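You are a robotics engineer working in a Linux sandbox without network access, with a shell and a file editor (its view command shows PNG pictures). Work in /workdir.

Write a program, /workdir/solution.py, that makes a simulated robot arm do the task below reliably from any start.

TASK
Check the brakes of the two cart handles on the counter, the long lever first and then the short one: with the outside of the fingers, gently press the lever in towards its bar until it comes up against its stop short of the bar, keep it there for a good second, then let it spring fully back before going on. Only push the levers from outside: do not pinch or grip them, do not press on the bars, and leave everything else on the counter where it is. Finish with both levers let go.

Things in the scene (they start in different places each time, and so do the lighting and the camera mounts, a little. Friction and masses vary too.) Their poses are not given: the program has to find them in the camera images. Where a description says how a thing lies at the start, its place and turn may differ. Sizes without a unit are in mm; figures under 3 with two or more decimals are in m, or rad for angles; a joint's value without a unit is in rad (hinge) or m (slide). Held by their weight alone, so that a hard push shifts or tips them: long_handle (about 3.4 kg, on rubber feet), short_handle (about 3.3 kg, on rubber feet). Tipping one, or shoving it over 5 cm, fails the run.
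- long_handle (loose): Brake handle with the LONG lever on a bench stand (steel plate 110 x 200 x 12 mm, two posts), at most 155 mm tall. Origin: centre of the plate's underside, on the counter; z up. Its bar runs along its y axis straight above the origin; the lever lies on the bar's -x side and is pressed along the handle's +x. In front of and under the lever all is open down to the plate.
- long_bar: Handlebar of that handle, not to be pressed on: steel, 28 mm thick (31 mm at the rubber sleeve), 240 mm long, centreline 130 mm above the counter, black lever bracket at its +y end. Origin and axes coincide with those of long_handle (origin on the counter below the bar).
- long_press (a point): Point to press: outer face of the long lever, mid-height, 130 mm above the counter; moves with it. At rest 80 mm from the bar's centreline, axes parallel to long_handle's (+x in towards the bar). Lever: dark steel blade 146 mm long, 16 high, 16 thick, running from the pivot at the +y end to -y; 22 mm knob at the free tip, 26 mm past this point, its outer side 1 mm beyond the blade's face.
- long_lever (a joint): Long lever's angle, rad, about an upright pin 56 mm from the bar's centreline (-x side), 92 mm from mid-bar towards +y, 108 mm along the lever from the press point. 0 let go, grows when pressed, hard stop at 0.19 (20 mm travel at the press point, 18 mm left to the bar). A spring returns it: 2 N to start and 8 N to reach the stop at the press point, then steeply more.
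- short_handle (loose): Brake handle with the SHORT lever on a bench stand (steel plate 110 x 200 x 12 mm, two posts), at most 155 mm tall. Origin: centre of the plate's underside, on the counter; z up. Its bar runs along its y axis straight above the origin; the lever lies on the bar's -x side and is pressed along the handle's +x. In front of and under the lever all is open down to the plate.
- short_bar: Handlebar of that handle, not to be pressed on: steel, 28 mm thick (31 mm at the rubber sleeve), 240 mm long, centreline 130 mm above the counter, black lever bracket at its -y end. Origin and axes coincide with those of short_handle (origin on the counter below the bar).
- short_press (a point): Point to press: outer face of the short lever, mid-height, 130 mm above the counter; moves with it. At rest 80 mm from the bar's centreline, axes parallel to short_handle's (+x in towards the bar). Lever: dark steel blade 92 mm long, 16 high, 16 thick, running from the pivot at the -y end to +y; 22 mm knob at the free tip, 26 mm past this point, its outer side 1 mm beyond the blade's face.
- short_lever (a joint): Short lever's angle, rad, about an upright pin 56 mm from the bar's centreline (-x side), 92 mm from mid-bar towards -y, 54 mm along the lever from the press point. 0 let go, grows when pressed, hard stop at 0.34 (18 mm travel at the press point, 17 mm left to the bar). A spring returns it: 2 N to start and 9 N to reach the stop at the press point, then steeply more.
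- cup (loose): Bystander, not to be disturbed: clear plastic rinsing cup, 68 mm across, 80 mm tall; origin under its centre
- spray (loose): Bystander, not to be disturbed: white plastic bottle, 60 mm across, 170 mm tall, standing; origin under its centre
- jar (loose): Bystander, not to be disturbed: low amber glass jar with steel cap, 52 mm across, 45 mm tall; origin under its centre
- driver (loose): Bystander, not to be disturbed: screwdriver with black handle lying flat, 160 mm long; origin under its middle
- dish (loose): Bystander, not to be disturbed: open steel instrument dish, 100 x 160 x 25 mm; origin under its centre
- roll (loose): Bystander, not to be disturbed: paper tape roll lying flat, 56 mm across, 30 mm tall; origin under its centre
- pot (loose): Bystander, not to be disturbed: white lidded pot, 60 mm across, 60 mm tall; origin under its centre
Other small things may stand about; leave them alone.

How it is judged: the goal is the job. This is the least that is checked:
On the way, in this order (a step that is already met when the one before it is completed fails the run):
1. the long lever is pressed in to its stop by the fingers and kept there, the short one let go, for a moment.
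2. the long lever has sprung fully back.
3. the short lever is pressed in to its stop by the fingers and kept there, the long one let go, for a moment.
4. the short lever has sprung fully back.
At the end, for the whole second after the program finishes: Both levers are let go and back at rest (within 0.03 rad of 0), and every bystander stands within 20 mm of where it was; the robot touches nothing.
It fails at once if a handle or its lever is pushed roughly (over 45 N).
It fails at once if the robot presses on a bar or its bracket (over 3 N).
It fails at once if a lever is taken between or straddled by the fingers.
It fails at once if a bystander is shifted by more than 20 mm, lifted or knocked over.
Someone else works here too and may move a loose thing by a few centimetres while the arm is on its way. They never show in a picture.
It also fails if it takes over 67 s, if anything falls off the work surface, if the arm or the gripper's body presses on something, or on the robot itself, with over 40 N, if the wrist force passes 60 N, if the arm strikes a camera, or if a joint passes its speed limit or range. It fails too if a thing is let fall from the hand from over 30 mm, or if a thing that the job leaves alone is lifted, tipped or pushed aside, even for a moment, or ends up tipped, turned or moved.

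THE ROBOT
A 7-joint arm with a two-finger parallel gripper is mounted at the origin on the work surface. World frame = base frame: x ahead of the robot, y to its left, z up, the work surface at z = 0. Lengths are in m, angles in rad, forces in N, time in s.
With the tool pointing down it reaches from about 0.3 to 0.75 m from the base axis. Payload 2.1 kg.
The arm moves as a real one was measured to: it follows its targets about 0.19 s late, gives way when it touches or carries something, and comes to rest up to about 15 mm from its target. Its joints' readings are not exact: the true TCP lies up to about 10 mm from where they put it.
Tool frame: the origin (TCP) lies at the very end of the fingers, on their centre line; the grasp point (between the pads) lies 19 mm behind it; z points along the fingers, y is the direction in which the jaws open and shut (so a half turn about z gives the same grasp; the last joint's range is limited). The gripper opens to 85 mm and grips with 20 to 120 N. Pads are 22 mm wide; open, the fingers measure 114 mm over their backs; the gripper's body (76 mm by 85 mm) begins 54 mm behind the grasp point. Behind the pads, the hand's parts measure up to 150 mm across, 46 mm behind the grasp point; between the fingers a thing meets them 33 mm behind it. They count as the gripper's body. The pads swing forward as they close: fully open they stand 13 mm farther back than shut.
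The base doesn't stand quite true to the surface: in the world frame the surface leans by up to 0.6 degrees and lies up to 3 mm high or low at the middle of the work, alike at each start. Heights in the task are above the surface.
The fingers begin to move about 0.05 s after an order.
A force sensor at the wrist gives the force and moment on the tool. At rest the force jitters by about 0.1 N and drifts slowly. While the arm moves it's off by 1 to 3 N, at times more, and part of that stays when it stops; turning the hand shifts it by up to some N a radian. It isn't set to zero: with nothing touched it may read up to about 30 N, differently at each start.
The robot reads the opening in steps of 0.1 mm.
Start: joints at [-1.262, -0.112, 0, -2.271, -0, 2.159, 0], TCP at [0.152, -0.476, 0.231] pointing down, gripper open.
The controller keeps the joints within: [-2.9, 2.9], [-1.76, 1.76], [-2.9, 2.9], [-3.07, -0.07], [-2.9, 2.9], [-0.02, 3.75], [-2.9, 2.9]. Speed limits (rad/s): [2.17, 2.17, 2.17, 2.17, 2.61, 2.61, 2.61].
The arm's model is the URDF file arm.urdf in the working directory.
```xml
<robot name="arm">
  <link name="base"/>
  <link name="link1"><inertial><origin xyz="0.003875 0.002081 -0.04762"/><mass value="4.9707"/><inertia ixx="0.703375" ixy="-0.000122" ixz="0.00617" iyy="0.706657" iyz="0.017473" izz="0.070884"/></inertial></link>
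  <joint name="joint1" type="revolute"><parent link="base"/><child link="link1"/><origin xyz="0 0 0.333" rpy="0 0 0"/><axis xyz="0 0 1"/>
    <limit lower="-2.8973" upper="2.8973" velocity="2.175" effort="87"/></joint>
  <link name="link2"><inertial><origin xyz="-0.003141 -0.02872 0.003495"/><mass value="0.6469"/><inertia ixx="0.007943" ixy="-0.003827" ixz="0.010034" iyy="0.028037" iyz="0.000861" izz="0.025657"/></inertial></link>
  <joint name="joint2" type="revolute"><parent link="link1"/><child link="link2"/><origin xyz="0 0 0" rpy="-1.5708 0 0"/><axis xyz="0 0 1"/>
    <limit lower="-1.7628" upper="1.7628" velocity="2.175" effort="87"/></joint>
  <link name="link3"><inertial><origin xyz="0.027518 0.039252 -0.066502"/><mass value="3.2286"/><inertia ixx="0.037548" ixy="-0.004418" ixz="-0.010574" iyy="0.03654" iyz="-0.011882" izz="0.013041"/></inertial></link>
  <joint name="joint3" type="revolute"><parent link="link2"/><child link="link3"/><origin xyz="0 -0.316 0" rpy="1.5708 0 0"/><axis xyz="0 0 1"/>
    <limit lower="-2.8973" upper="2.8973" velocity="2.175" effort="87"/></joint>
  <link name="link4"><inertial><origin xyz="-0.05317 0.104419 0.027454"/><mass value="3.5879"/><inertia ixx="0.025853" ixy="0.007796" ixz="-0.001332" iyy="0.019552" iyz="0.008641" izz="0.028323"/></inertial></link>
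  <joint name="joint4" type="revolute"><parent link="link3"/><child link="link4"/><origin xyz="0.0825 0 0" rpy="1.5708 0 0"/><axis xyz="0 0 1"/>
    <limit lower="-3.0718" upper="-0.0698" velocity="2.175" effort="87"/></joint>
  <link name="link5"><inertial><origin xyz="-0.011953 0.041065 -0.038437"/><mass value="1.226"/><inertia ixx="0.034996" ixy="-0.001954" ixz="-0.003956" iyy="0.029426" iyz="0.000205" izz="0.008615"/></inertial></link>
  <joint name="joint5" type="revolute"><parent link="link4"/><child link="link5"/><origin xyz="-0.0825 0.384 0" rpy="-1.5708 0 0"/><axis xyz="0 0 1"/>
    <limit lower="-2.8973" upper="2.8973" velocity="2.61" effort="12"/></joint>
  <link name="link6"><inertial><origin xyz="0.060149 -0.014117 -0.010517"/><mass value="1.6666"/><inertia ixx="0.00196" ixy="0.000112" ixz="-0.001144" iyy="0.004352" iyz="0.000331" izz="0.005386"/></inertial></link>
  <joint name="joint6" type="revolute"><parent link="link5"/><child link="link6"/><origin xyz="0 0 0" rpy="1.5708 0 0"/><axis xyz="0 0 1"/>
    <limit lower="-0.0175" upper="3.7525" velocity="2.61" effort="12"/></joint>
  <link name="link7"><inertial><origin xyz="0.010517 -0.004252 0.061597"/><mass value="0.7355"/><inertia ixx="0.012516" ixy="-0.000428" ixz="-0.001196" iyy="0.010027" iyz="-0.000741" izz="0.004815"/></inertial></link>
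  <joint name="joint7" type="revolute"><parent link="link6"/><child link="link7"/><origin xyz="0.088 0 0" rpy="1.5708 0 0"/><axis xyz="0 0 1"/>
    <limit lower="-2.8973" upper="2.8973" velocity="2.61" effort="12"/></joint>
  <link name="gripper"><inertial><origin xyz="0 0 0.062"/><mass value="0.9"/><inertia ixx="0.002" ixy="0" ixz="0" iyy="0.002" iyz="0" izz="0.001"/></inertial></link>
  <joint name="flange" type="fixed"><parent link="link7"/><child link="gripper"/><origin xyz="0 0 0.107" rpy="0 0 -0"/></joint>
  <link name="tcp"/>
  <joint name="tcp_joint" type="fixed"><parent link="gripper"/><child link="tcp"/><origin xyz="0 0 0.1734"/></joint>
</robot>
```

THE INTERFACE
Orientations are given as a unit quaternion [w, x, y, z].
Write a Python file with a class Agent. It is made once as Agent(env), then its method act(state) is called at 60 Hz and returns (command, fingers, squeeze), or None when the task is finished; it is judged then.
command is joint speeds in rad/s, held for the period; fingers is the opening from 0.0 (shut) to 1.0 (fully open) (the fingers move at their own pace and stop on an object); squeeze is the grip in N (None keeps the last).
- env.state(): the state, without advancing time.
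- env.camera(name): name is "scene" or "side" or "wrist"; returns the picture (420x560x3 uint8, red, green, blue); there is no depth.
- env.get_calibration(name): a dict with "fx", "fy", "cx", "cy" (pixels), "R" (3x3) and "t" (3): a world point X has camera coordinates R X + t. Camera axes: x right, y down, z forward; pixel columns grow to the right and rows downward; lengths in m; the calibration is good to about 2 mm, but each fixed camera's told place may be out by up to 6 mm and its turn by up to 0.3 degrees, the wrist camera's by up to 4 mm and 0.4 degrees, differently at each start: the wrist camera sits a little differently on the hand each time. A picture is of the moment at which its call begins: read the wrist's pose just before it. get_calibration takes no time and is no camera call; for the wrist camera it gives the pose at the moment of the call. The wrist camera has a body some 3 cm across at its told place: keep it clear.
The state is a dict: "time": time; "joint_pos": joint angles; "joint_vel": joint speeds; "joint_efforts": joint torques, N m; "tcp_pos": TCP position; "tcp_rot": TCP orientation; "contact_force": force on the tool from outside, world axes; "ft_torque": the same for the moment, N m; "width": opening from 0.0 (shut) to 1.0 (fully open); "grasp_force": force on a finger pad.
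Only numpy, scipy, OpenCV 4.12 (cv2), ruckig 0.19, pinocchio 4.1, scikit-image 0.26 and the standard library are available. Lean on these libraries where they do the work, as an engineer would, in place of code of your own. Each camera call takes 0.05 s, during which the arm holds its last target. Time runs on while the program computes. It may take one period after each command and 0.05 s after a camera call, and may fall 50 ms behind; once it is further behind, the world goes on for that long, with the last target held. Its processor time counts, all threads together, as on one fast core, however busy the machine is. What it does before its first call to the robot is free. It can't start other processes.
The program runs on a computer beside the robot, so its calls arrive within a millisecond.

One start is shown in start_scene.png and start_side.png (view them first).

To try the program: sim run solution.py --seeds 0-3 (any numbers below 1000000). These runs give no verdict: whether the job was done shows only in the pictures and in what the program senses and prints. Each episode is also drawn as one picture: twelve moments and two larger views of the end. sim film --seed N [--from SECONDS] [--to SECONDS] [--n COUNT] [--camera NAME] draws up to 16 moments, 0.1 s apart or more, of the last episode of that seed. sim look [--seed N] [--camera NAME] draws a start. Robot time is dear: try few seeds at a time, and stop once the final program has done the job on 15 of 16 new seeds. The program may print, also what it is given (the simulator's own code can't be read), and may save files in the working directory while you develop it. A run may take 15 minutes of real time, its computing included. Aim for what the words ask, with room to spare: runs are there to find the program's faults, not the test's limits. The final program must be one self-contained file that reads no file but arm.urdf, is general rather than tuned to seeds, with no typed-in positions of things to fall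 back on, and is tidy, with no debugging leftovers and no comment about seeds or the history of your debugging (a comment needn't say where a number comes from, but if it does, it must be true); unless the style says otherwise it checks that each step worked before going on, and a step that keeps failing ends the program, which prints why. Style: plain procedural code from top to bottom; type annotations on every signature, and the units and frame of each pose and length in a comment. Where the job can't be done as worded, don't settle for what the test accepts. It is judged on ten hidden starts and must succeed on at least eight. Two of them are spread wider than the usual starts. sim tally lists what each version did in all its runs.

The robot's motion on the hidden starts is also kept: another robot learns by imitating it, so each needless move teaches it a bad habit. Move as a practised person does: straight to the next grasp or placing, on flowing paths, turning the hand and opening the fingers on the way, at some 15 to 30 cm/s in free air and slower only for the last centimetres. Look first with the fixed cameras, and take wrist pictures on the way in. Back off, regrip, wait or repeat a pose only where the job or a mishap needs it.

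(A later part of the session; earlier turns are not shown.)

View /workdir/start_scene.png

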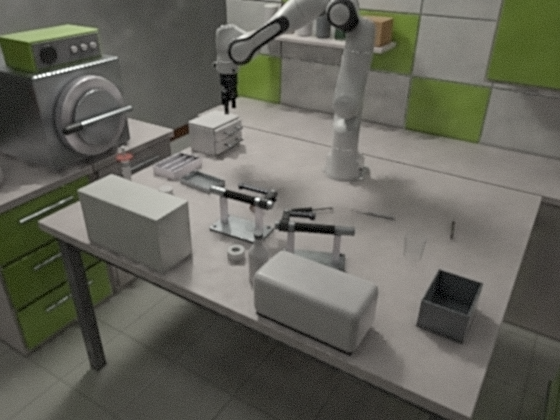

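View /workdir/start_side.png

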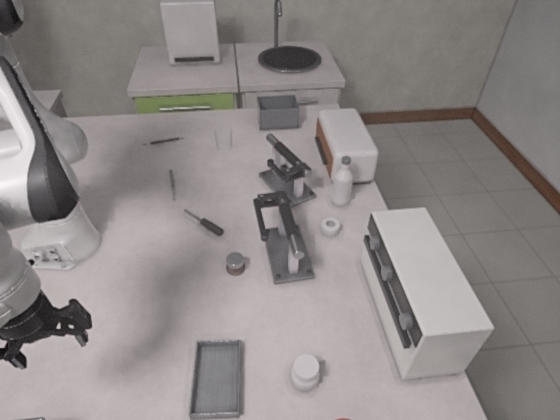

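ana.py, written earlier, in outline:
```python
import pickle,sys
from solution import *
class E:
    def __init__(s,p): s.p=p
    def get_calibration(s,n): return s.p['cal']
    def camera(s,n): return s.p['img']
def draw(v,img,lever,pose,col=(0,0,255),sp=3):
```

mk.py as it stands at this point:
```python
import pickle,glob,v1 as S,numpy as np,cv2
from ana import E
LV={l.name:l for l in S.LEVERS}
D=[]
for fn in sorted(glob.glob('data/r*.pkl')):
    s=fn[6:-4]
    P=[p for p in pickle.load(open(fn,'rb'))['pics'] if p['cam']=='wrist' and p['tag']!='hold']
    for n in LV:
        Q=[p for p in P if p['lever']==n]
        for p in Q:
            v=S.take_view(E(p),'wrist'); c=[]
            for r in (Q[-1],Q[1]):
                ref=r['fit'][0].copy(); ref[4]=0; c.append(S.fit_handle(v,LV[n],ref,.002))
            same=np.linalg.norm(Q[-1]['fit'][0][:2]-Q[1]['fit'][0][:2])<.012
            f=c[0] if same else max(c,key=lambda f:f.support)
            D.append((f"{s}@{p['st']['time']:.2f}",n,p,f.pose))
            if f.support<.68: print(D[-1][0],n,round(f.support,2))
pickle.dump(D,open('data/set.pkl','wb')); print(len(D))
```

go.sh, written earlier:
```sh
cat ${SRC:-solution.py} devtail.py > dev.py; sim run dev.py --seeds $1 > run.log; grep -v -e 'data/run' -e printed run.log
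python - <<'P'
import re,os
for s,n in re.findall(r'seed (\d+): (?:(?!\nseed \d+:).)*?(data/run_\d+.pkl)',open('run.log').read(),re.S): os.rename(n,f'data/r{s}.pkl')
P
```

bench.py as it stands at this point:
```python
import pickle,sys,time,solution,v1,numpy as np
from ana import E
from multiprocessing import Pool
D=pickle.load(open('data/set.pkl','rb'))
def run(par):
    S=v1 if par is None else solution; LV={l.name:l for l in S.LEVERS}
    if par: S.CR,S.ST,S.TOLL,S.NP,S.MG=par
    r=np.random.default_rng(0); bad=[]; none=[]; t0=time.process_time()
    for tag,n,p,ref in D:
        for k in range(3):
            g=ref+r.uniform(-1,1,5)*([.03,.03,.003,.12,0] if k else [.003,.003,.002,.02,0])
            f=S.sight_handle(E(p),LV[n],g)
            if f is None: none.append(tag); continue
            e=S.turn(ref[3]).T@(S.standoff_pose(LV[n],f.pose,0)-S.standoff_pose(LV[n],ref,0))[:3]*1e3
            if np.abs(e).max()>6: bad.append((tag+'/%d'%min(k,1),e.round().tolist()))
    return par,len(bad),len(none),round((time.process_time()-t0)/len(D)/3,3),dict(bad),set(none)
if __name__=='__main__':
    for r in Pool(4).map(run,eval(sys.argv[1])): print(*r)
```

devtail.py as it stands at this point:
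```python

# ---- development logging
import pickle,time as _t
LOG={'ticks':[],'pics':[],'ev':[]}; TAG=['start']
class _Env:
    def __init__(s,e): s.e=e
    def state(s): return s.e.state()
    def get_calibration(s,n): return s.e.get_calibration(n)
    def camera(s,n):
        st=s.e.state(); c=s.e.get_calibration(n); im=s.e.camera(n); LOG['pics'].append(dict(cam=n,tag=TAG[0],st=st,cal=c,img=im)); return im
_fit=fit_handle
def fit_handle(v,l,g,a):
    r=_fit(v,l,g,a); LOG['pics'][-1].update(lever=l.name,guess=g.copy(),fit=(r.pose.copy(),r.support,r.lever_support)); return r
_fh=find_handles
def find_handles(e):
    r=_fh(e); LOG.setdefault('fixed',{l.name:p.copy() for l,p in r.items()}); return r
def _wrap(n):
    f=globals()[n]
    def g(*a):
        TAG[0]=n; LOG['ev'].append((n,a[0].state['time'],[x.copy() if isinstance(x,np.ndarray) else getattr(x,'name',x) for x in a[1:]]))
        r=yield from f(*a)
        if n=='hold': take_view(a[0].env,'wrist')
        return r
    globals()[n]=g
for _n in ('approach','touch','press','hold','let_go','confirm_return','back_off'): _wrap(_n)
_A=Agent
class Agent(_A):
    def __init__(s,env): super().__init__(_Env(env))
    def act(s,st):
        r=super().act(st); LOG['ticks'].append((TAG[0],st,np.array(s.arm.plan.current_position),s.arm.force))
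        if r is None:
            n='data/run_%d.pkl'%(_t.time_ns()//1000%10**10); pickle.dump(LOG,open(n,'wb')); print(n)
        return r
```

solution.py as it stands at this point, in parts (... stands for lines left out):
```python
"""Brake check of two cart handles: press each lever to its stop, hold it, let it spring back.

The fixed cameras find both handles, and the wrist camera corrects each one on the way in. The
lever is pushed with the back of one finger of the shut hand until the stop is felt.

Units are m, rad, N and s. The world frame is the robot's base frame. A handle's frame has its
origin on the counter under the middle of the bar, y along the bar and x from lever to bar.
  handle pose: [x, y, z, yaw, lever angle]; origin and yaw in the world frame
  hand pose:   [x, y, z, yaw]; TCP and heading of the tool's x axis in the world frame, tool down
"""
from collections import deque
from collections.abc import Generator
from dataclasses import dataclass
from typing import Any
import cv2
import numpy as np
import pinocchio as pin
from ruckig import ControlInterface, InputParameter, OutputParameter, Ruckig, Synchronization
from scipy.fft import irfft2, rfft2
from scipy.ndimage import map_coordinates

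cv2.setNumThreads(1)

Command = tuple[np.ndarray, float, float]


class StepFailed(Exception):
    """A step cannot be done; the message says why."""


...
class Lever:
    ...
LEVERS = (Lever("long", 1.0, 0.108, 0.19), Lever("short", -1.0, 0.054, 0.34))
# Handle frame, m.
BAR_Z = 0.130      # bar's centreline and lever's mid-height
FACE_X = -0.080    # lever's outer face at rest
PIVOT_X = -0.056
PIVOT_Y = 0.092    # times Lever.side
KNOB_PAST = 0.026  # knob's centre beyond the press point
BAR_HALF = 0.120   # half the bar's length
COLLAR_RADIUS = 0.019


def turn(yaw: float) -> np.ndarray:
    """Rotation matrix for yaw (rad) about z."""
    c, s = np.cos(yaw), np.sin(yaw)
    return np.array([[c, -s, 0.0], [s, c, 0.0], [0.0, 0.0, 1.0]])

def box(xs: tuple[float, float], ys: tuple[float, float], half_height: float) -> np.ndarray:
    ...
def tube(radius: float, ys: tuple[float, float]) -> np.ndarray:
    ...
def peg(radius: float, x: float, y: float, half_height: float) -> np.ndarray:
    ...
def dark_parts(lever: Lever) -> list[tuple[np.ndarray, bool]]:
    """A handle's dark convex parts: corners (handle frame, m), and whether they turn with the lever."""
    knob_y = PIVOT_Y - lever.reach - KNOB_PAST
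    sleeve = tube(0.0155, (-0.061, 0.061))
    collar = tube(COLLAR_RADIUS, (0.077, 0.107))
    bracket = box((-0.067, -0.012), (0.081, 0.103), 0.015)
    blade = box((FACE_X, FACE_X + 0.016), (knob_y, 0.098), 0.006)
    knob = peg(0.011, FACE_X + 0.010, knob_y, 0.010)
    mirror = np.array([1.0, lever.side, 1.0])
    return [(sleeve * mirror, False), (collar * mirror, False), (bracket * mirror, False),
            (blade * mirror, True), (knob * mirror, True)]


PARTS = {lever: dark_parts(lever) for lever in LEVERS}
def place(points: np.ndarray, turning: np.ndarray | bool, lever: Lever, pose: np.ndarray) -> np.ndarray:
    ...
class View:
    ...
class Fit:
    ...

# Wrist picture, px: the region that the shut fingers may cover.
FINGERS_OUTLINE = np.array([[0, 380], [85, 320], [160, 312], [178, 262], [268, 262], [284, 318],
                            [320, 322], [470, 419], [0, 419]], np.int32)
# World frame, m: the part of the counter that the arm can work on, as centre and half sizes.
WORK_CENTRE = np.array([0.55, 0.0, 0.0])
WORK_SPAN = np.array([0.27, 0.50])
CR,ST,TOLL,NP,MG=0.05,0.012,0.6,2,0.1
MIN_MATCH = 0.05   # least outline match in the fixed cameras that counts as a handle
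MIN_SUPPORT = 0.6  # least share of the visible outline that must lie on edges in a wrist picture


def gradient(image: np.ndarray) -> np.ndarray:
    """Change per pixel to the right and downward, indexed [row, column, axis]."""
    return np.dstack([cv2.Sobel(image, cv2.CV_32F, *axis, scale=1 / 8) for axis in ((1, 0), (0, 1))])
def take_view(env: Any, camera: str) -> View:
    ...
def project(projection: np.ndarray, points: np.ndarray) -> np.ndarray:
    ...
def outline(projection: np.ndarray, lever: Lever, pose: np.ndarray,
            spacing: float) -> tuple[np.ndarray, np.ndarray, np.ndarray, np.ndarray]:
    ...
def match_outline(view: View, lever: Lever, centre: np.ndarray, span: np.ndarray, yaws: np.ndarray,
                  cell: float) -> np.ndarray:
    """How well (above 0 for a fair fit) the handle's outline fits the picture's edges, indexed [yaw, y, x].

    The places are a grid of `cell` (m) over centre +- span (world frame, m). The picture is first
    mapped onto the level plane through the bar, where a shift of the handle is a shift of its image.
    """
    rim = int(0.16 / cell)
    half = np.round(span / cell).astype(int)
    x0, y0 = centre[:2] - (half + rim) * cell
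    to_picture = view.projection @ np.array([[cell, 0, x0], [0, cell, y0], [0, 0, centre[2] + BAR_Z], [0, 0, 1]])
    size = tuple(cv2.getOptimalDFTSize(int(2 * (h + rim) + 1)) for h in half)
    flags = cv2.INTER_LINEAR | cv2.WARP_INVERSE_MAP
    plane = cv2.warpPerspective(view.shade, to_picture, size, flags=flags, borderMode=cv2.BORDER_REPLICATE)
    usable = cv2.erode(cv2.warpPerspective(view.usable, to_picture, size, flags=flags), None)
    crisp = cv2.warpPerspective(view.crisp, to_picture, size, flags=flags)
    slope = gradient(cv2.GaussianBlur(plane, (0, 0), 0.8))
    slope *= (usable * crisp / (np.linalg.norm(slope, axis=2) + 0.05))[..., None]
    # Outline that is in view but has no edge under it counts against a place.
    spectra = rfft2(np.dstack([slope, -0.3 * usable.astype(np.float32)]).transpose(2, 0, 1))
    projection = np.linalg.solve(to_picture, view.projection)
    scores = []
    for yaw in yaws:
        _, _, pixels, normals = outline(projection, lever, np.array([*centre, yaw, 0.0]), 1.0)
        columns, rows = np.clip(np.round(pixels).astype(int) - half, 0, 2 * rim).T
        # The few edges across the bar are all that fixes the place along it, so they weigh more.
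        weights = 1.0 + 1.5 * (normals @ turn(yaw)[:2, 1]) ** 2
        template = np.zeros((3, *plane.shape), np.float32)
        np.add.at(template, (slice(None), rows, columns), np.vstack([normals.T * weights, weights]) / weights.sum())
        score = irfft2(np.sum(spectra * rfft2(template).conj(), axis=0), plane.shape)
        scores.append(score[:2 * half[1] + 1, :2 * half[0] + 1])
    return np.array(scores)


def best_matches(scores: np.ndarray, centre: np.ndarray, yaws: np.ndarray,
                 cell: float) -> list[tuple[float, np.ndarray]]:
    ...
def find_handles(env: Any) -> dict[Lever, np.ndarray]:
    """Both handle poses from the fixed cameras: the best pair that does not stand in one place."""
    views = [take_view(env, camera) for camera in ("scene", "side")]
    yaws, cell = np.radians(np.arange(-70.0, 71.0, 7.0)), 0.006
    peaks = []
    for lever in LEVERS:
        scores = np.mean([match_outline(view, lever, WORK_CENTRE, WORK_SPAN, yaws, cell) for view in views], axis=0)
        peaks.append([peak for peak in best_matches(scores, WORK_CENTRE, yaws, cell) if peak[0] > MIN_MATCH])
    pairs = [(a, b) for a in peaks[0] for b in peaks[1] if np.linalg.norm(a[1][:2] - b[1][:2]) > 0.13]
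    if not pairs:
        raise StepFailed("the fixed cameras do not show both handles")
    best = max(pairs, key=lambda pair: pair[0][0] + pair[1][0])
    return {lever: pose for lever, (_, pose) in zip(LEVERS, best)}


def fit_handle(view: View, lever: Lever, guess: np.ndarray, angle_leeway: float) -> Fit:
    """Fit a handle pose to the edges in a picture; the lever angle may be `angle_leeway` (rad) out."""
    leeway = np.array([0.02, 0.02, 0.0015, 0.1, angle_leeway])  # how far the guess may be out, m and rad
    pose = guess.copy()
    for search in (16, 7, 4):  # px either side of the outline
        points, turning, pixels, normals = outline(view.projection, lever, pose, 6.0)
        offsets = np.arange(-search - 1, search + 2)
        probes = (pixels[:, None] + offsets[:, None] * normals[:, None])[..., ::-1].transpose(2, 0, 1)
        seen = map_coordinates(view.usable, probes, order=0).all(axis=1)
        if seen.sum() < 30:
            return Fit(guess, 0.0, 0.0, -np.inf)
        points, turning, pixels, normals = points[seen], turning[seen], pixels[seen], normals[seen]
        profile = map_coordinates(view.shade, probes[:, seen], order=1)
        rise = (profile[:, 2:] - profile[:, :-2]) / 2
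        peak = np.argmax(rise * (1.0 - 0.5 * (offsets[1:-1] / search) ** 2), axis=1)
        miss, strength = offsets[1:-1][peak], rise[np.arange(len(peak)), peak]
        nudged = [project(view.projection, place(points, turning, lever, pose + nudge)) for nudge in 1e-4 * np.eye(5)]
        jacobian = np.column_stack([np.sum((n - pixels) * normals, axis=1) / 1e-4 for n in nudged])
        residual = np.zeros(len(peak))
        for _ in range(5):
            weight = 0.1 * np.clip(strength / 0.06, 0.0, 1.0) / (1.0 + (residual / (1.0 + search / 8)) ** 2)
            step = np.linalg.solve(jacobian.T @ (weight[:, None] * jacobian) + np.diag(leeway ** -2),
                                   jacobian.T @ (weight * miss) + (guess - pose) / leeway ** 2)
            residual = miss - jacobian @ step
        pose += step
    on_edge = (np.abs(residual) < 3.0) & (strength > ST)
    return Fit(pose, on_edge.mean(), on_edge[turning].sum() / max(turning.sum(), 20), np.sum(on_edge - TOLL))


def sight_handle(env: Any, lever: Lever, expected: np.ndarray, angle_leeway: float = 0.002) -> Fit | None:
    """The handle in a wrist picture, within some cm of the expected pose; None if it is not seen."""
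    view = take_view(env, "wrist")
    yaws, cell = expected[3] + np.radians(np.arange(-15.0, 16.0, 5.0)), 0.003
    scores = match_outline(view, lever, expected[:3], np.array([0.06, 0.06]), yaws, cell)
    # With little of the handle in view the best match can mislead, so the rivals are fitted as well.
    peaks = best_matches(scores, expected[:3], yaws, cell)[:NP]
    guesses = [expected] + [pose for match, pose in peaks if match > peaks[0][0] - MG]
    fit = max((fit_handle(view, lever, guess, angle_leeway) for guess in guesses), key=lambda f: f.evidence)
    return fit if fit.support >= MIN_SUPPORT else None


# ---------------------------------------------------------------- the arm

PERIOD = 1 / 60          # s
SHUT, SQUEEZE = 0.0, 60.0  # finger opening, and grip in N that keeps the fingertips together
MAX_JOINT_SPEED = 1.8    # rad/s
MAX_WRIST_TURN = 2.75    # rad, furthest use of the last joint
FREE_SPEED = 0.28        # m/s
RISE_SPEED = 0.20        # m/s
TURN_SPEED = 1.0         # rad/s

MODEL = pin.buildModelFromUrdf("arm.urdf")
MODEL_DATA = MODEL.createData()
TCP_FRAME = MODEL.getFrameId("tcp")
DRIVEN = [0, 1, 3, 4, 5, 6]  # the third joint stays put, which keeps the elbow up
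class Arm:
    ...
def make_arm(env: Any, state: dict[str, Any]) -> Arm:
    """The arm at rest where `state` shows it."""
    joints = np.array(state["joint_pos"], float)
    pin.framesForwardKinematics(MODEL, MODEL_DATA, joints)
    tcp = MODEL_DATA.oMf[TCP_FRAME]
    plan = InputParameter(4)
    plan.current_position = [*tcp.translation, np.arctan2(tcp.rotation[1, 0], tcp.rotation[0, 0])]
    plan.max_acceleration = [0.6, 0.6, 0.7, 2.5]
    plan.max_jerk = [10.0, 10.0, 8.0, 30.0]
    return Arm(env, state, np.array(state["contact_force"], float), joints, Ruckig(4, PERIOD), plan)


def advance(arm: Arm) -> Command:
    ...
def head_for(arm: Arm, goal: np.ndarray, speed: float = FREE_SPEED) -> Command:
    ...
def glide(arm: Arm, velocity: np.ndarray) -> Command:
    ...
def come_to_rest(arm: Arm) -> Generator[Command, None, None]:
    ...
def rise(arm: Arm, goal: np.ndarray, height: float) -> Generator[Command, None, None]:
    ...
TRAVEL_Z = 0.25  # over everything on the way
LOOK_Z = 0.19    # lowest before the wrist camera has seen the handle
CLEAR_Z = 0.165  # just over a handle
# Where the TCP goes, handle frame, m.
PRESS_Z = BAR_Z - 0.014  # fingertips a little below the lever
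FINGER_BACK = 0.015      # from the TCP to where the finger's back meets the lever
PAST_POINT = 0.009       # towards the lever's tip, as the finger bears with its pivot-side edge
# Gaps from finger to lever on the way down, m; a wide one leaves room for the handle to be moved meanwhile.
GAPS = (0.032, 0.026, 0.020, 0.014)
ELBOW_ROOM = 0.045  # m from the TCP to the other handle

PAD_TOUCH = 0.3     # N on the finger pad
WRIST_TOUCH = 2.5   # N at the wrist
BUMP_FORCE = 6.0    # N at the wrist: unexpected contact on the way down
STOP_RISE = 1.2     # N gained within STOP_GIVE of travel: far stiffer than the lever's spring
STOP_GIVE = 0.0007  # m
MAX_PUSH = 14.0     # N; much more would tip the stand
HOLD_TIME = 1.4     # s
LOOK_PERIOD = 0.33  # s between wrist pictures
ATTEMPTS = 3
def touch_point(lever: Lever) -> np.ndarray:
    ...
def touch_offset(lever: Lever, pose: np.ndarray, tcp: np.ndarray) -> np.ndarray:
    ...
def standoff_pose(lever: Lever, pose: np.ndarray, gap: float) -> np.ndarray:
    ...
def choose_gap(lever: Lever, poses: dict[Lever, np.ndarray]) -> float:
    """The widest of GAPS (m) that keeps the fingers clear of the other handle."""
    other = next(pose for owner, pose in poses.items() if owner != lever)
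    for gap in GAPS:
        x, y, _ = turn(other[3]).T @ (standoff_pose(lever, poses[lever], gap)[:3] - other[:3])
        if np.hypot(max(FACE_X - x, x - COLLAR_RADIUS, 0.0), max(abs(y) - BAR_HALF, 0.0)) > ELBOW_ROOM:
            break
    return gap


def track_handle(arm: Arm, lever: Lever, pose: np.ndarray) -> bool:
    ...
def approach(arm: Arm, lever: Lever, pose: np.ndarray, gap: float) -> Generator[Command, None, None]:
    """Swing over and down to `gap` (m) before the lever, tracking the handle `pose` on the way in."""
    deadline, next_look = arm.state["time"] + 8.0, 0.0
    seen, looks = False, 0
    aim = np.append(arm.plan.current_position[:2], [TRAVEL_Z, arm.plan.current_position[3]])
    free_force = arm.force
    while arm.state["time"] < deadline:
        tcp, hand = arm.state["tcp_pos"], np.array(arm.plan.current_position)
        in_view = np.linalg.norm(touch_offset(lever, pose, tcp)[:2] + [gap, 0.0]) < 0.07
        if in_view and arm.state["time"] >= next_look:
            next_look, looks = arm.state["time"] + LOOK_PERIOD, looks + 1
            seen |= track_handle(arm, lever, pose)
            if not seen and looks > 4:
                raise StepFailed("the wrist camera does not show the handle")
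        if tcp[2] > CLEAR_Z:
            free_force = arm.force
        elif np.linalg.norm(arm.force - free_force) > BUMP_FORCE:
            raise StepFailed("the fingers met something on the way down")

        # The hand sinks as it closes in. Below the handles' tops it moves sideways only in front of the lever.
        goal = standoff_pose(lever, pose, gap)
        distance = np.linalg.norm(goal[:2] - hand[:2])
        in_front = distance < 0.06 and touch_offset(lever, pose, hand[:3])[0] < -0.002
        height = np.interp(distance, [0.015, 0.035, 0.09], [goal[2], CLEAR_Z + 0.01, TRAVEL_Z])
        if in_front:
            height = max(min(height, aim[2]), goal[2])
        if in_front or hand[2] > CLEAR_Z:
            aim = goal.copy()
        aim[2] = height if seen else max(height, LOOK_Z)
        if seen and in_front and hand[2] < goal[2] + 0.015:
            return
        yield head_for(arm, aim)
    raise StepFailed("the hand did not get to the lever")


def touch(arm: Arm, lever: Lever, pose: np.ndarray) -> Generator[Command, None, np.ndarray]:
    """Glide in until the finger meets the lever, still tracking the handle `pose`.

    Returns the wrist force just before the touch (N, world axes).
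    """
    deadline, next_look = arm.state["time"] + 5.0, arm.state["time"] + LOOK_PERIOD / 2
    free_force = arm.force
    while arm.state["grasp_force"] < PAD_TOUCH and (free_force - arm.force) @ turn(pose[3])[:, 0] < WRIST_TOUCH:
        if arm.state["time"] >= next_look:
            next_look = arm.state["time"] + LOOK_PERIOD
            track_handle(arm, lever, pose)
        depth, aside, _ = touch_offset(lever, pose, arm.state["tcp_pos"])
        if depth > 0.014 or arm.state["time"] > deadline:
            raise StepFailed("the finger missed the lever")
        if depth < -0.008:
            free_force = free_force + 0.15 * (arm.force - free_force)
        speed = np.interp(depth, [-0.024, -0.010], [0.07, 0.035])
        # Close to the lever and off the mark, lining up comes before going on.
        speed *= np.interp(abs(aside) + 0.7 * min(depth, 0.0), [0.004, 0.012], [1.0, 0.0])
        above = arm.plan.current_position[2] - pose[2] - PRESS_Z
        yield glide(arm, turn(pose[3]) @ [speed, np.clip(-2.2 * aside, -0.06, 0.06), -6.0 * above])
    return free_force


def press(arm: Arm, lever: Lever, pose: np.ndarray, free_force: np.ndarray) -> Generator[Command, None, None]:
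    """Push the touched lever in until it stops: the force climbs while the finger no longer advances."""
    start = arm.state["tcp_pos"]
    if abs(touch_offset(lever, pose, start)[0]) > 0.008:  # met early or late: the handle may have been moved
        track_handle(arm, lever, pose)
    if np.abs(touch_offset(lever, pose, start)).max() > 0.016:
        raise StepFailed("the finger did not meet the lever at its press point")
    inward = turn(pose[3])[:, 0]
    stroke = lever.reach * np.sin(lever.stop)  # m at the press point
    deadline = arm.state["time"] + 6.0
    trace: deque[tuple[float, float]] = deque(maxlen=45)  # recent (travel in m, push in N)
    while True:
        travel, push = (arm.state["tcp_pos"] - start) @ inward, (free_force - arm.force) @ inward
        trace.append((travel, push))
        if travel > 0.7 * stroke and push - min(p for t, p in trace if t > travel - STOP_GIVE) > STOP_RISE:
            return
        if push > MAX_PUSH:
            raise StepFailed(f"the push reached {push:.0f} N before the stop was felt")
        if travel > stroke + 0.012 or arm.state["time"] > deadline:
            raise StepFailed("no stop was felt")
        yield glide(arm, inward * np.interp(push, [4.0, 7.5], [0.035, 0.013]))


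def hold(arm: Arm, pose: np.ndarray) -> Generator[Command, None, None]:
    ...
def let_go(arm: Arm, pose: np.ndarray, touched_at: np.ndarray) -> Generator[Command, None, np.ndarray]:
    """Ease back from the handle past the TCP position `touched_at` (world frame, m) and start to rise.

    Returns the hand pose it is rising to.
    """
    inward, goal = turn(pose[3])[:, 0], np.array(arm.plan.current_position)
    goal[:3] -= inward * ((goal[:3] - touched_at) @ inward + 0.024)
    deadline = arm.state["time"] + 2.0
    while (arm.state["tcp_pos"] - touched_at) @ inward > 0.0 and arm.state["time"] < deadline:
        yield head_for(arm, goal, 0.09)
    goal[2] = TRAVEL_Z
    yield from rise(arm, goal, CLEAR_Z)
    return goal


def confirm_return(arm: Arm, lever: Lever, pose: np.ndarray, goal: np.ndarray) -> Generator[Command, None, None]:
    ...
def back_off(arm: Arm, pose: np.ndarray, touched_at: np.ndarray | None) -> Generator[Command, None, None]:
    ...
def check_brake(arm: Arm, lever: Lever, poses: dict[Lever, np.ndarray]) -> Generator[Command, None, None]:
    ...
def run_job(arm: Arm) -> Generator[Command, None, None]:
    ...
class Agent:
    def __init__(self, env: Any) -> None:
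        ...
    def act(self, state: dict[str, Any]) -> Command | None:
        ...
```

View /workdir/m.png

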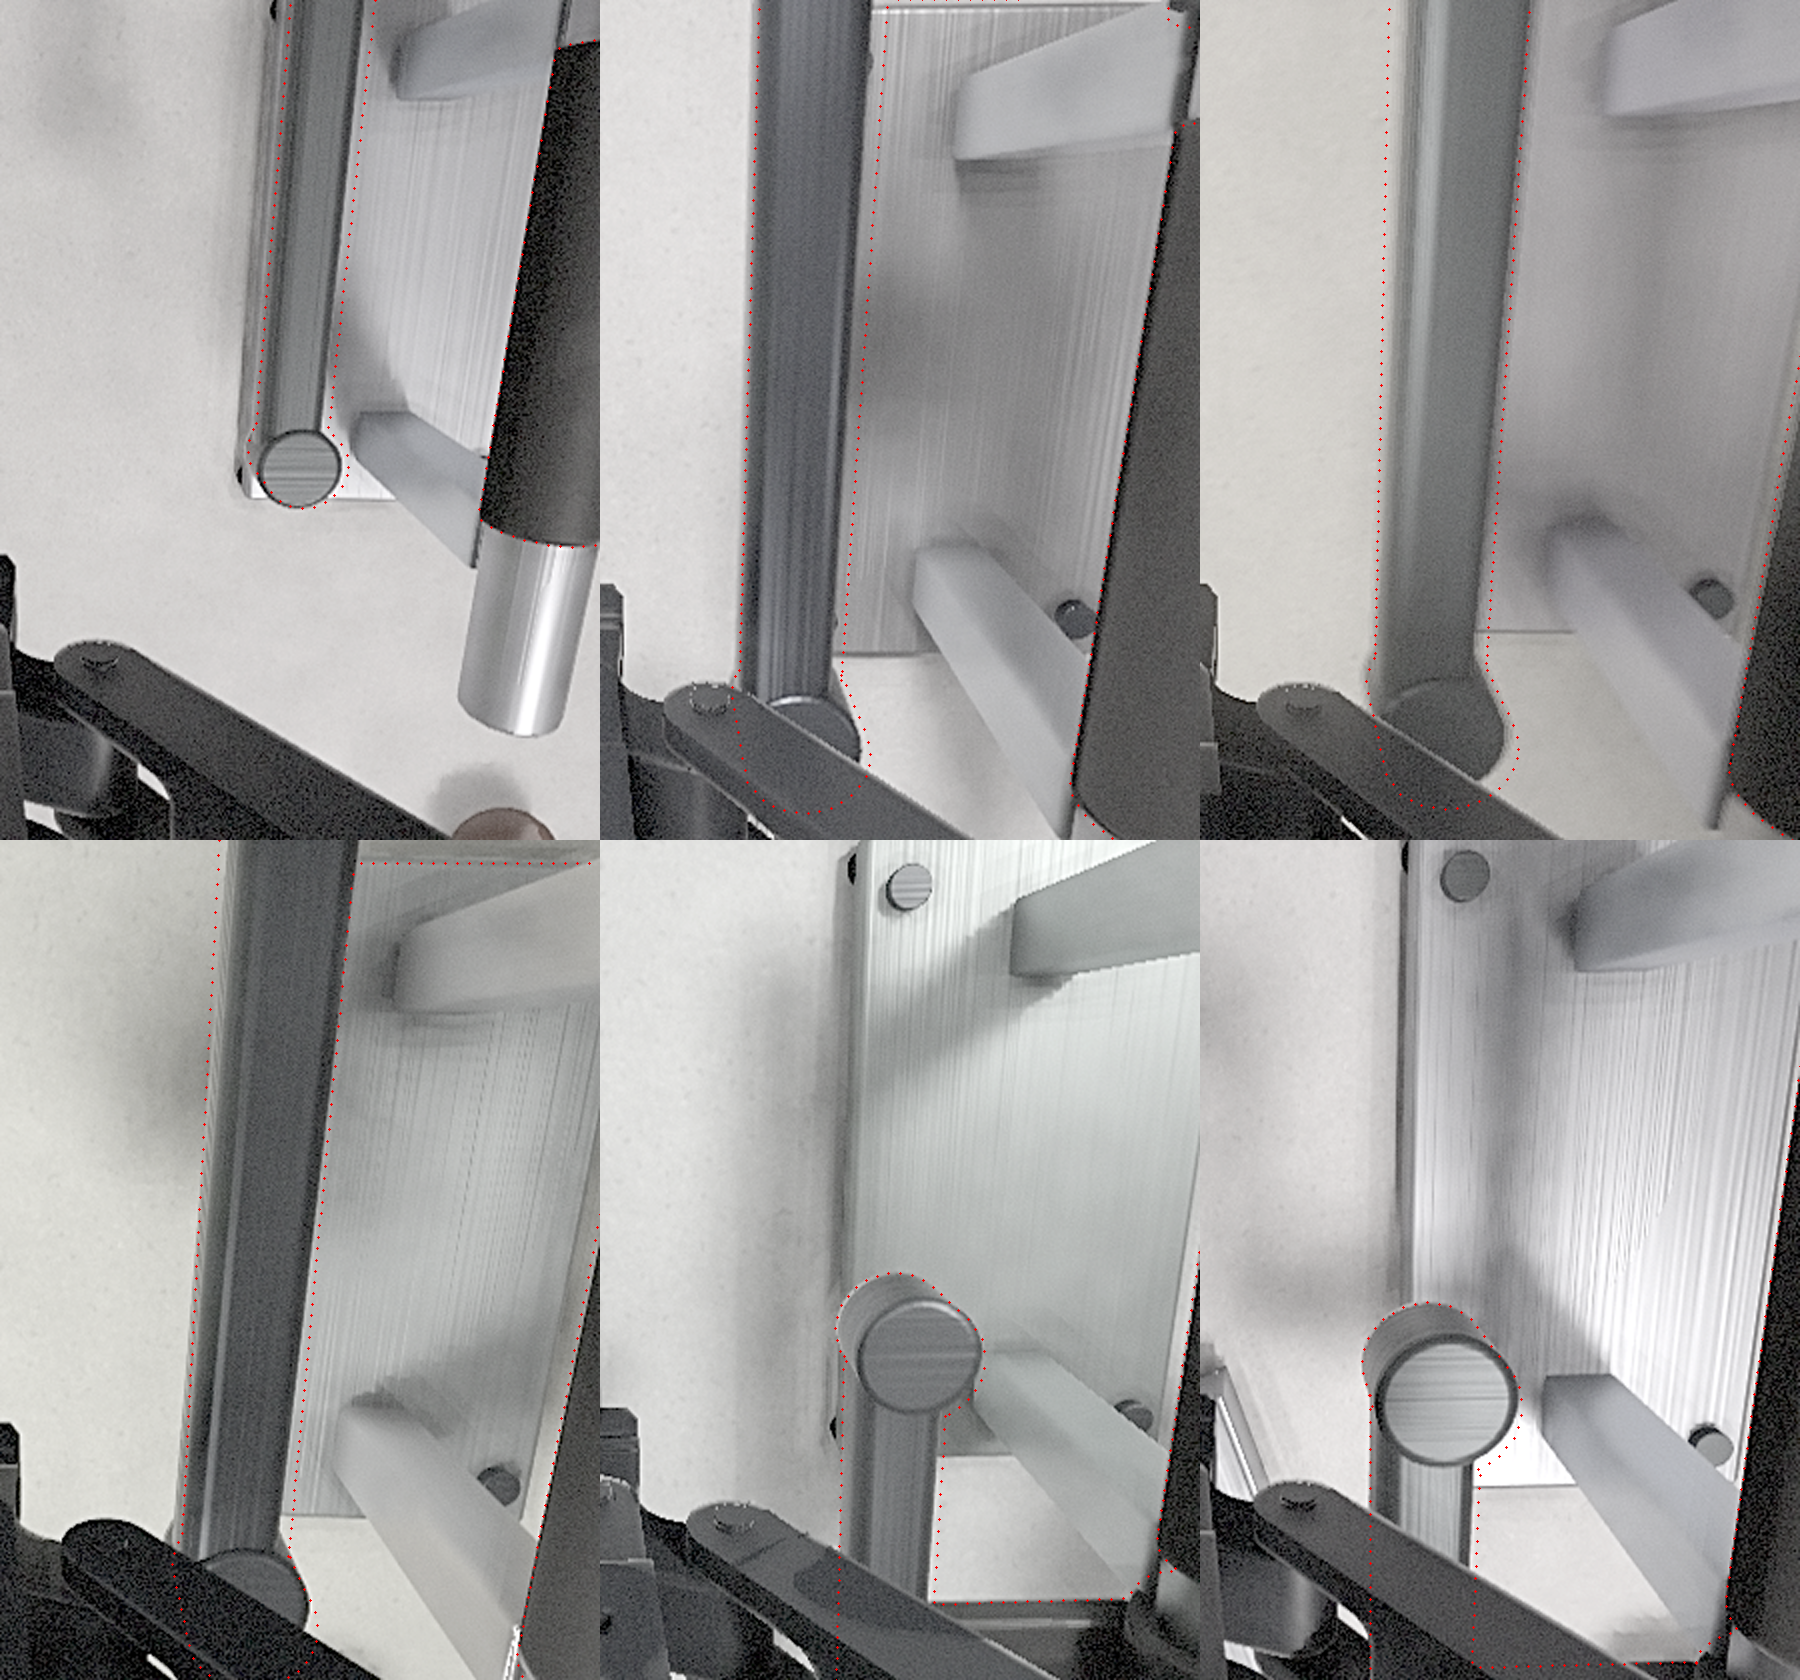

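```bash
cd /workdir; export OMP_NUM_THREADS=1 OPENBLAS_NUM_THREADS=1; cat > shape.py <<'E'
import pickle,numpy as np,solution as S,re,inspect
from ana import E
from multiprocessing import Pool
src=inspect.getsource(S.fit_handle).replace("    on_edge =","    return pose,np.mean(np.exp(-(residual/2.0)**2)*(strength>.012))\n    on_edge =").replace("return Fit(guess, 0.0, 0.0, -np.inf)","return guess,0").replace("(16, 7, 4)","(8,5)").replace("0.0015","0.004").replace("def fit_handle","def fit2")
exec(src,S.__dict__)
D=[(n,S.take_view(E(p),'wrist'),r) for t,n,p,r in pickle.load(open('data/set.pkl','rb'))]
LV={l.name:l for l in S.LEVERS}
def parts(l,P):
    P={k:v/1e3 for k,v in P.items()}; ky=S.PIVOT_Y-l.reach-S.KNOB_PAST
    bl=np.vstack([S.box((P['xo'],P['xi']),(ky,.098),P['h1']),S.box((P['xo']+P['c'],P['xi']-P['c']),(ky,.098),.008)])
    m=np.array([1,l.side,1])
    return [(S.tube(P['sr'],(P['s0'],P['s1']))*m,False),(S.tube(P['cr'],(P['c0'],.107))*m,False),(S.box((-.067,-.012),(P['b0'],.103),P['bh'])*m,False),(bl*m,True),(S.peg(P['kr'],P['kx'],ky,P['kh'])*m,True)]
def ev(P):
    for l in S.LEVERS: S.PARTS[l]=parts(l,P)
    return np.mean([S.fit2(v,LV[n],r,.002)[1] for n,v,r in D])
P=dict(xo=-80,xi=-65,h1=4,c=3,kr=11,kx=-70,kh=10,sr=15.5,s0=-61,s1=61,cr=19,c0=77,b0=81,bh=15)
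with Pool(4) as pool:
    b=ev(P); print(b)
    for st in (1,.5,.3):
        for k in P:
            C=[{**P,k:round(P[k]+d*st,2)} for d in(-2,-1,1,2)]; R=pool.map(ev,C)
            if max(R)>b+.0005: b=max(R); P=C[np.argmax(R)]
        print(round(b,3),P,flush=True)
E
time python shape.py
```

```text
0.8223214874737834
0.843 {'xo': -80, 'xi': -65, 'h1': 5, 'c': 3, 'kr': 10, 'kx': -70, 'kh': 10, 'sr': 15.5, 's0': -60, 's1': 60, 'cr': 19, 'c0': 79, 'b0': 81, 'bh': 15}
0.859 {'xo': -80, 'xi': -65, 'h1': 5, 'c': 3, 'kr': 10.5, 'kx': -70.5, 'kh': 9.5, 'sr': 15.5, 's0': -60.5, 's1': 60, 'cr': 19, 'c0': 78.5, 'b0': 81, 'bh': 15}
0.859 {'xo': -80, 'xi': -65, 'h1': 5, 'c': 3, 'kr': 10.5, 'kx': -70.5, 'kh': 9.5, 'sr': 15.5, 's0': -60.5, 's1': 60, 'cr': 19, 'c0': 78.5, 'b0': 81, 'bh': 15}

real	1m8.180s
user	3m55.326s
sys	0m1.241s
```

```bash
cd /workdir; export OMP_NUM_THREADS=1 OPENBLAS_NUM_THREADS=1; python - <<'E'
for fn in('solution.py','v1.py'):
    s=open(fn).read()
    s=s.replace("(-0.061, 0.061)","(-0.060, 0.060)").replace("(0.077, 0.107)","(0.0785, 0.107)")
    s=s.replace("    blade = box((FACE_X, FACE_X + 0.016), (knob_y, 0.098), 0.006)","""    blade = np.vstack([box((FACE_X, FACE_X + 0.015), (knob_y, 0.098), 0.005),  # with rounded edges
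                       box((FACE_X + 0.003, FACE_X + 0.012), (knob_y, 0.098), 0.008)])""")
    s=s.replace("peg(0.011, FACE_X + 0.010, knob_y, 0.010)","peg(0.0105, FACE_X + 0.0095, knob_y, 0.0095)")
    open(fn,'w').write(s)
E
python mk.py; python bench.py "[None,(.05,.012,.6,1,.1),(.05,.012,.6,3,.1),(.05,.02,.55,2,.1),(.001,.012,.6,2,.1),(.05,.02,.6,3,.1),(.05,.012,.5,2,.1),(.05,.012,.7,2,.1)]"
```

```text
148
None 4 0 0.055 {'101@3.30/1': [-0.0, 29.0, -0.0], '105@4.31/0': [1.0, -32.0, -0.0], '105@4.31/1': [1.0, -30.0, -0.0]} set()
(0.05, 0.012, 0.6, 1, 0.1) 3 0 0.088 {'105@4.31/0': [1.0, -32.0, -0.0], '105@4.31/1': [1.0, 19.0, -1.0]} set()
(0.05, 0.012, 0.6, 3, 0.1) 1 0 0.099 {'105@4.31/0': [1.0, 19.0, -0.0]} set()
(0.05, 0.02, 0.55, 2, 0.1) 0 0 0.094 {} set()
(0.001, 0.012, 0.6, 2, 0.1) 0 0 0.095 {} set()
(0.05, 0.02, 0.6, 3, 0.1) 1 0 0.098 {'105@4.31/0': [1.0, 19.0, -0.0]} set()
(0.05, 0.012, 0.5, 2, 0.1) 1 0 0.096 {'105@4.31/0': [1.0, -32.0, -0.0]} set()
(0.05, 0.012, 0.7, 2, 0.1) 1 0 0.097 {'105@4.31/0': [1.0, -32.0, -0.0]} set()
```

```bash
cd /workdir; python - <<'E'
import pickle,cv2,solution as S
from ana import *
S.ST=.02
D={d[0]:d for d in pickle.load(open('data/set.pkl','rb'))}
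t,n,p,ref=D['105@4.31']; T=[]; v=take_view(E(p),'wrist')
for dy in(0,.019,-.032):
    g=ref.copy(); g[:3]+=turn(g[3])@[0,dy,0]; f=fit_handle(v,LV[n],g,.002); print((f.pose-ref)*1e3,f.support,f.evidence)
    im=p['img'][...,::-1][:,260:]; im=cv2.resize(im,None,fx=2,fy=2,interpolation=cv2.INTER_CUBIC)
    for q in outline(v.projection,LV[n],f.pose,6)[2]: cv2.circle(im,(int((q[0]-260)*2+1),int(q[1]*2+1)),1,(0,0,255),-1)
    T.append(im)
cv2.imwrite('m.png',np.hstack(T))
E
```

View /workdir/m.png

```text
[-0.1  0.2  0.1  3.9 -1.1] 0.9325153374233128 54.19999999999999
[ 0.1 19.9 -1.1 16.  -0.3] 0.8581560283687943 36.4
[  1.5 -30.7  -0.6  15.   -0.3] 0.7916666666666666 32.2
```

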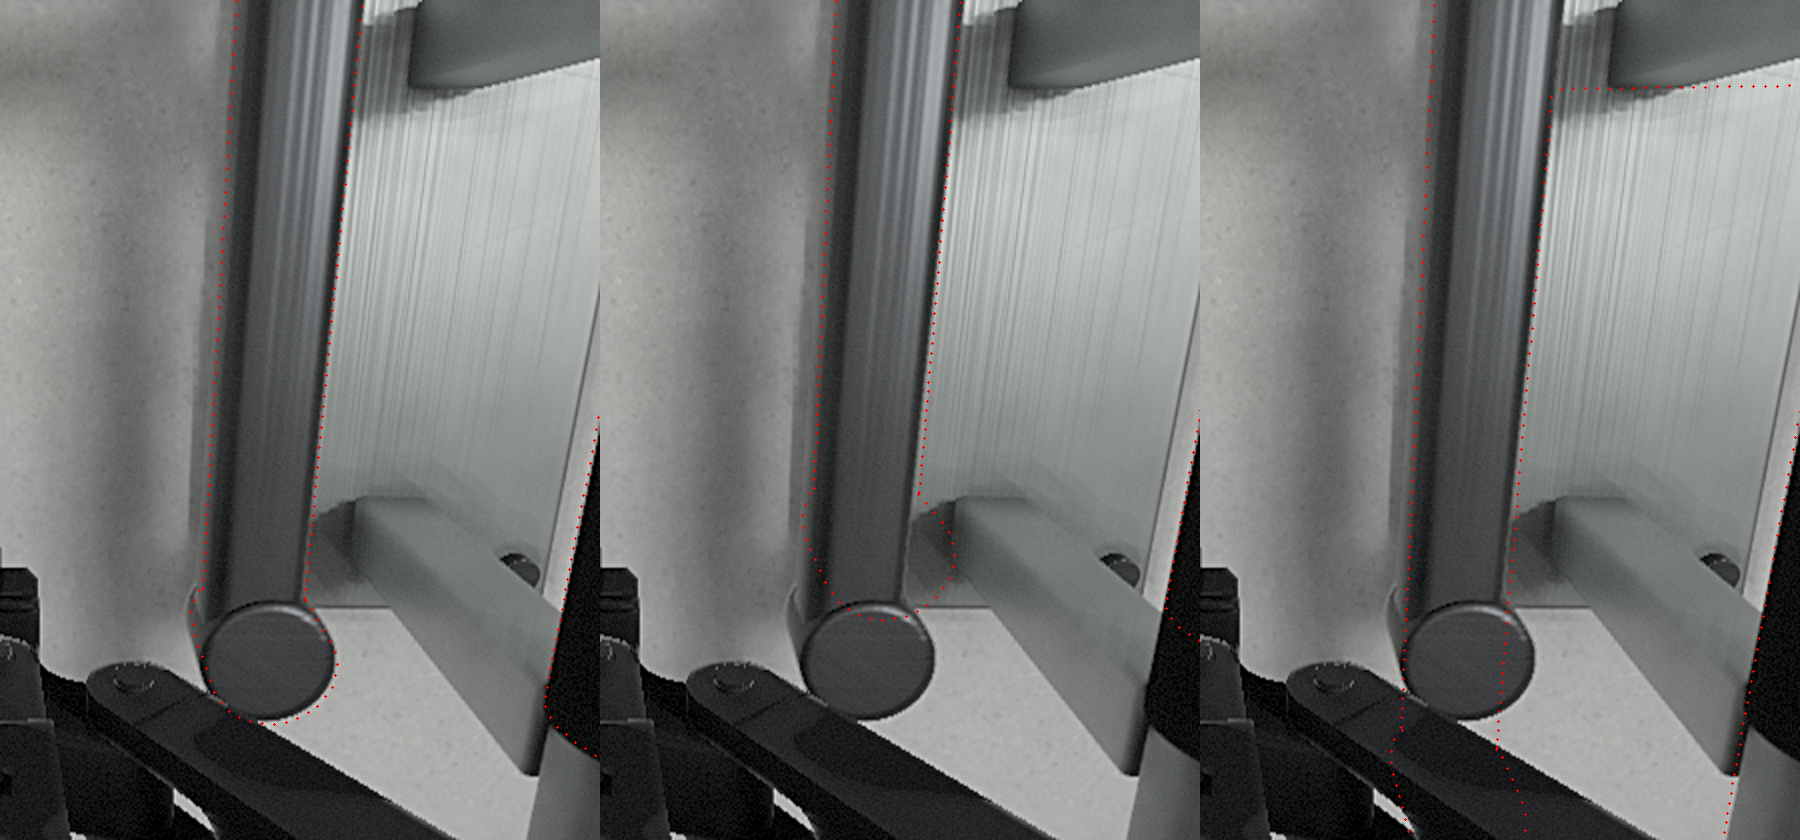

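```bash
cd /workdir; python - <<'E'
s=open('solution.py').read()
def R(a,b):
    global s
    assert s.count(a)==1,a
    s=s.replace(a,b)
R("CR,ST,TOLL,NP,MG=0.05,0.012,0.6,2,0.1\n",""); R("/ CR,","/ 0.05,"); R("> ST)","> 0.02)"); R("- TOLL)","- 0.55)"); R("[:NP]","[:2]"); R("- MG]","- 0.1]")
R("SHUT, SQUEEZE = 0.0, 60.0  # finger opening, and grip in N that keeps the fingertips together\n","SHUT = 0.0               # finger opening\nSQUEEZE = 60.0           # N; keeps the fingertips together under the push\n")
R("Command = tuple[np.ndarray, float, float]","Command = tuple[np.ndarray, float, float]  # joint speeds in rad/s, finger opening, grip in N")
R("    plan.max_acceleration = [0.6, 0.6, 0.7, 2.5]\n    plan.max_jerk = [10.0, 10.0, 8.0, 30.0]","    plan.max_acceleration = [0.6, 0.6, 0.7, 2.5]  # m/s^2 and rad/s^2\n    plan.max_jerk = [10.0, 10.0, 8.0, 30.0]       # m/s^3 and rad/s^3")
R("yaws, cell = np.radians(np.arange(-70.0, 71.0, 7.0)), 0.006","yaws, cell = np.radians(np.arange(-70.0, 71.0, 7.0)), 0.006  # rad, m")
R("np.arange(-15.0, 16.0, 5.0)), 0.003","np.arange(-15.0, 16.0, 5.0)), 0.003  # rad, m")
R("    rim = int(0.16 / cell)","    rim = int(0.16 / cell)  # cells that hold a handle on either side of its origin")
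R("    pairs = [(a, b)","    apart = 0.13  # m, least distance between the two origins\n    pairs = [(a, b)"); R("b[1][:2]) > 0.13]","b[1][:2]) > apart]")
R("[gap, 0.0]) < 0.07","[gap, 0.0]) < 0.07  # m")
R("        # The hand sinks as it closes in. Below the handles' tops it moves sideways only in front of the lever.","        # The hand sinks as the distance left (m) shrinks. Below the handles' tops it moves\n        # sideways only while it is in front of the lever.")
R('''depth, aside, _ = touch_offset(lever, pose, arm.state["tcp_pos"])''','''depth, aside, _ = touch_offset(lever, pose, arm.state["tcp_pos"])  # handle axes, m''')
R("[0.07, 0.035])","[0.07, 0.035])  # m/s")
R("- pose[2] - PRESS_Z\n","- pose[2] - PRESS_Z  # m\n")
R('''    start = arm.state["tcp_pos"]\n''','''    start = arm.state["tcp_pos"]  # world frame, m\n''')
R("[0.035, 0.013]))","[0.035, 0.013]))  # slower (m/s) as the push (N) grows")
R("@ inward + 0.024)","@ inward + 0.024)  # m behind the touch")
R("COLLAR_RADIUS = 0.019\n","COLLAR_RADIUS = 0.019  # the bracket's clamp round the bar\n")
R("ELBOW_ROOM = 0.045  # m from the TCP to the other handle","FINGER_ROOM = 0.045  # m from the TCP to the other handle"); R("> ELBOW_ROOM","> FINGER_ROOM")
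R("""the wrist camera corrects each one on the way in. The
lever is pushed with the back of one finger of the shut hand until the stop is felt.""","""the wrist camera tracks each one until it is touched. The
lever is pushed with the back of one finger of the shut hand until the stop is felt. Each step is a
generator that yields one command per control period; run_job strings them together.""")
open('solution.py','w').write(s)
open('mishap.py','w').write(s+'''
_C={'n':0,'p':0,'f':0}
_t0=touch; _p0=press; _f0=find_handles
def find_handles(env):
    r=_f0(env); _C['f']+=1
    if _C['f']==1: r[LEVERS[1]][0]-=0.13
    return r
def hold(arm,pose,_h=hold):
    _C['p']+=1
    if _C['p']==1: raise StepFailed('forced')
    yield from _h(arm,pose)
''')
d=open('devtail.py').read()
a=d.index('_fit=fit_handle'); b=d.index('_fh=')
d=d[:a]+'''_sh=sight_handle
def sight_handle(e,l,g,angle_leeway=0.002):
    g=g.copy(); r=_sh(e,l,g,angle_leeway); LOG['pics'][-1].update(lever=l.name,fit=(g,0,0) if r is None else (r.pose.copy(),r.support,r.lever_support)); return r
'''+d[b:]
open('devtail.py','w').write(d)
E
awk 'length>120{print FILENAME": "FNR": "length}' solution.py; SRC=mishap.py bash go.sh 4; python ana.py 4 -v
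```

```text
solution.py: 224: 121
seed 4: ran (26.27 s, 0.15 s of it while the program computed)
  peaks (forces smoothed over 0.04 s; joint_speed as a share of its limit): {'wrist_N': 11.07, 'joint_speed': 0.39}
    long lever, attempt 1: forced
    long lever: pressed to its stop, held, and sprung back
    short lever, attempt 1: the wrist camera does not show the handle
    short lever: pressed to its stop, held, and sprung back
seed 4 drawn, picture: /workdir/pics/film_41_4.png
1 run
seed 4 {'long': [610.0, 120.0, -367.0], 'short': [492.0, -138.0, -367.0]}
   [('approach', 0.0), ('touch', 3.52), ('press', 4.48), ('hold', 5.93), ('back_off', 5.93), ('let_go', 5.93), ('approach', 7.8), ('touch', 8.8), ('press', 9.8), ('hold', 11.2), ('let_go', 12.6), ('confirm_return', 14.13), ('approach', 14.13), ('back_off', 16.8), ('approach', 17.58), ('touch', 19.13), ('press', 20.1), ('hold', 21.58), ('let_go', 22.98), ('confirm_return', 24.57)]
    2.93 long  approach tcp [-65.7 -69.4 131.6] shift [12.3 -0.4 -0.1] dyaw -0.053 ang -0.000 sup 1.00 1.00
    3.27 long  approach tcp [-59.  -22.   89.2] shift [-1.   1.3  1. ] dyaw 0.005 ang -0.001 sup 0.94 0.91
    3.68 long  touch    tcp [-42.7 -12.   18.5] shift [-2.   1.5  0.5] dyaw 0.001 ang -0.000 sup 1.00 1.00
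    4.02 long  touch    tcp [-28.   -5.2  -3.4] shift [-0.4  0.2 -0. ] dyaw 0.000 ang 0.000 sup 1.00 1.00
    4.35 long  touch    tcp [-6.2  3.  -0.3] shift [ 0.3 -0.7 -0.4] dyaw -0.001 ang -0.000 sup 0.97 1.00
    7.80 long  let_go   tcp [-21.5   4.4 119.4] shift [ 2.7 -1.8  0.1] dyaw -0.004 ang 0.000 sup 0.99 0.99
    7.85 long  approach tcp [-21.8   4.5 124. ] shift [ 0.1 -0.3 -0.1] dyaw -0.001 ang 0.000 sup 1.00 1.00
    8.13 long  approach tcp [-23.    4.1 127.7] shift [0.2 0.1 0. ] dyaw 0.001 ang 0.000 sup 1.00 1.00
    8.47 long  approach tcp [-26.6   0.5 107.2] shift [-0.6  0.2 -0.1] dyaw 0.000 ang 0.000 sup 0.96 0.99
    8.80 long  approach tcp [-27.8  -2.7  47.4] shift [-1.4  1.1  0.2] dyaw 0.000 ang 0.000 sup 1.00 1.00
    8.97 long  touch    tcp [-28.9  -4.3  19. ] shift [-0.6  0.5 -0. ] dyaw 0.002 ang -0.000 sup 1.00 1.00
    9.30 long  touch    tcp [-26.2  -4.4  -2.8] shift [-0.6  0.5  0.2] dyaw 0.003 ang 0.000 sup 0.99 0.99
    9.63 long  touch    tcp [-8.2 -1.2  0.1] shift [ 0.1 -0.4 -0.3] dyaw -0.001 ang 0.000 sup 1.00 1.00
   12.60 long  hold     tcp [21.3 -1.8  0.3] shift [ 0.8 -0.7 -1. ] dyaw -0.001 ang 0.190 sup 1.00 1.00
   14.13 long  confirm_ tcp [-18.6   3.3  48.1] shift [ 1.  -0.6  0.3] dyaw -0.004 ang 0.001 sup 1.00 1.00
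   15.47 short approach tcp [ -7.3  64.4 127.1] shift [0. 0. 0.] dyaw 0.000 ang 0.000 sup 0.00 0.00
   15.80 short approach tcp [-19.4  11.2  97.6] shift [0. 0. 0.] dyaw 0.000 ang 0.000 sup 0.00 0.00
   16.13 short approach tcp [-33.1   2.4  71.2] shift [0. 0. 0.] dyaw 0.000 ang 0.000 sup 0.00 0.00
   16.47 short approach tcp [-32.7   2.4  71.1] shift [0. 0. 0.] dyaw 0.000 ang 0.000 sup 0.00 0.00
   16.80 short approach tcp [-32.7   2.4  71.1] shift [0. 0. 0.] dyaw 0.000 ang 0.000 sup 0.00 0.00
   17.58 short back_off tcp [-27.9   2.7 120.2] shift [0. 0. 0.] dyaw 0.000 ang 0.000 sup 0.00 0.00
   18.57 short approach tcp [-103.4  -14.6  133.6] shift [130.5  41.1   0.5] dyaw 0.046 ang 0.000 sup 0.96 1.00
   18.90 short approach tcp [-54.4  -0.9  83.5] shift [-0.7  1.5  0.4] dyaw 0.002 ang -0.000 sup 0.94 1.00
   19.30 short touch    tcp [-38.7  -1.7  18.7] shift [-0.5  2.2 -0.5] dyaw 0.001 ang 0.000 sup 0.98 1.00
   19.63 short touch    tcp [-29.8  -1.5  -2.8] shift [-0.2  0.5 -0.1] dyaw 0.001 ang -0.000 sup 0.98 1.00
   19.97 short touch    tcp [-7.   0.8  0.8] shift [ 0.1 -0.7 -0.6] dyaw 0.000 ang -0.000 sup 0.98 0.98
   22.98 short hold     tcp [20.7  5.9  0.5] shift [ 0.5 -1.  -0.4] dyaw 0.000 ang 0.344 sup 0.99 1.00
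   24.57 short confirm_ tcp [-19.    2.   52.5] shift [ 0.5 -1.5  0.1] dyaw -0.001 ang 0.002 sup 0.98 1.00
   long: touch at [ 0.2  3.7 -0.9] end [21.7  0.1 -0.8] travel 21.5 F [-9.1 -1.4  3.9] pad*2 9.6 press 1.5s
   long: touch at [ 0.1  0.7 -0.4] end [22.1 -2.4 -0.6] travel 22.0 F [-9.9 -2.5  3.9] pad*2 10.3 press 1.4s
   short: touch at [0.2 1.3 0.1] end [21.3  4.9  0.1] travel 21.1 F [-10.2   1.6   4.5] pad*2 10.3 press 1.5s
```

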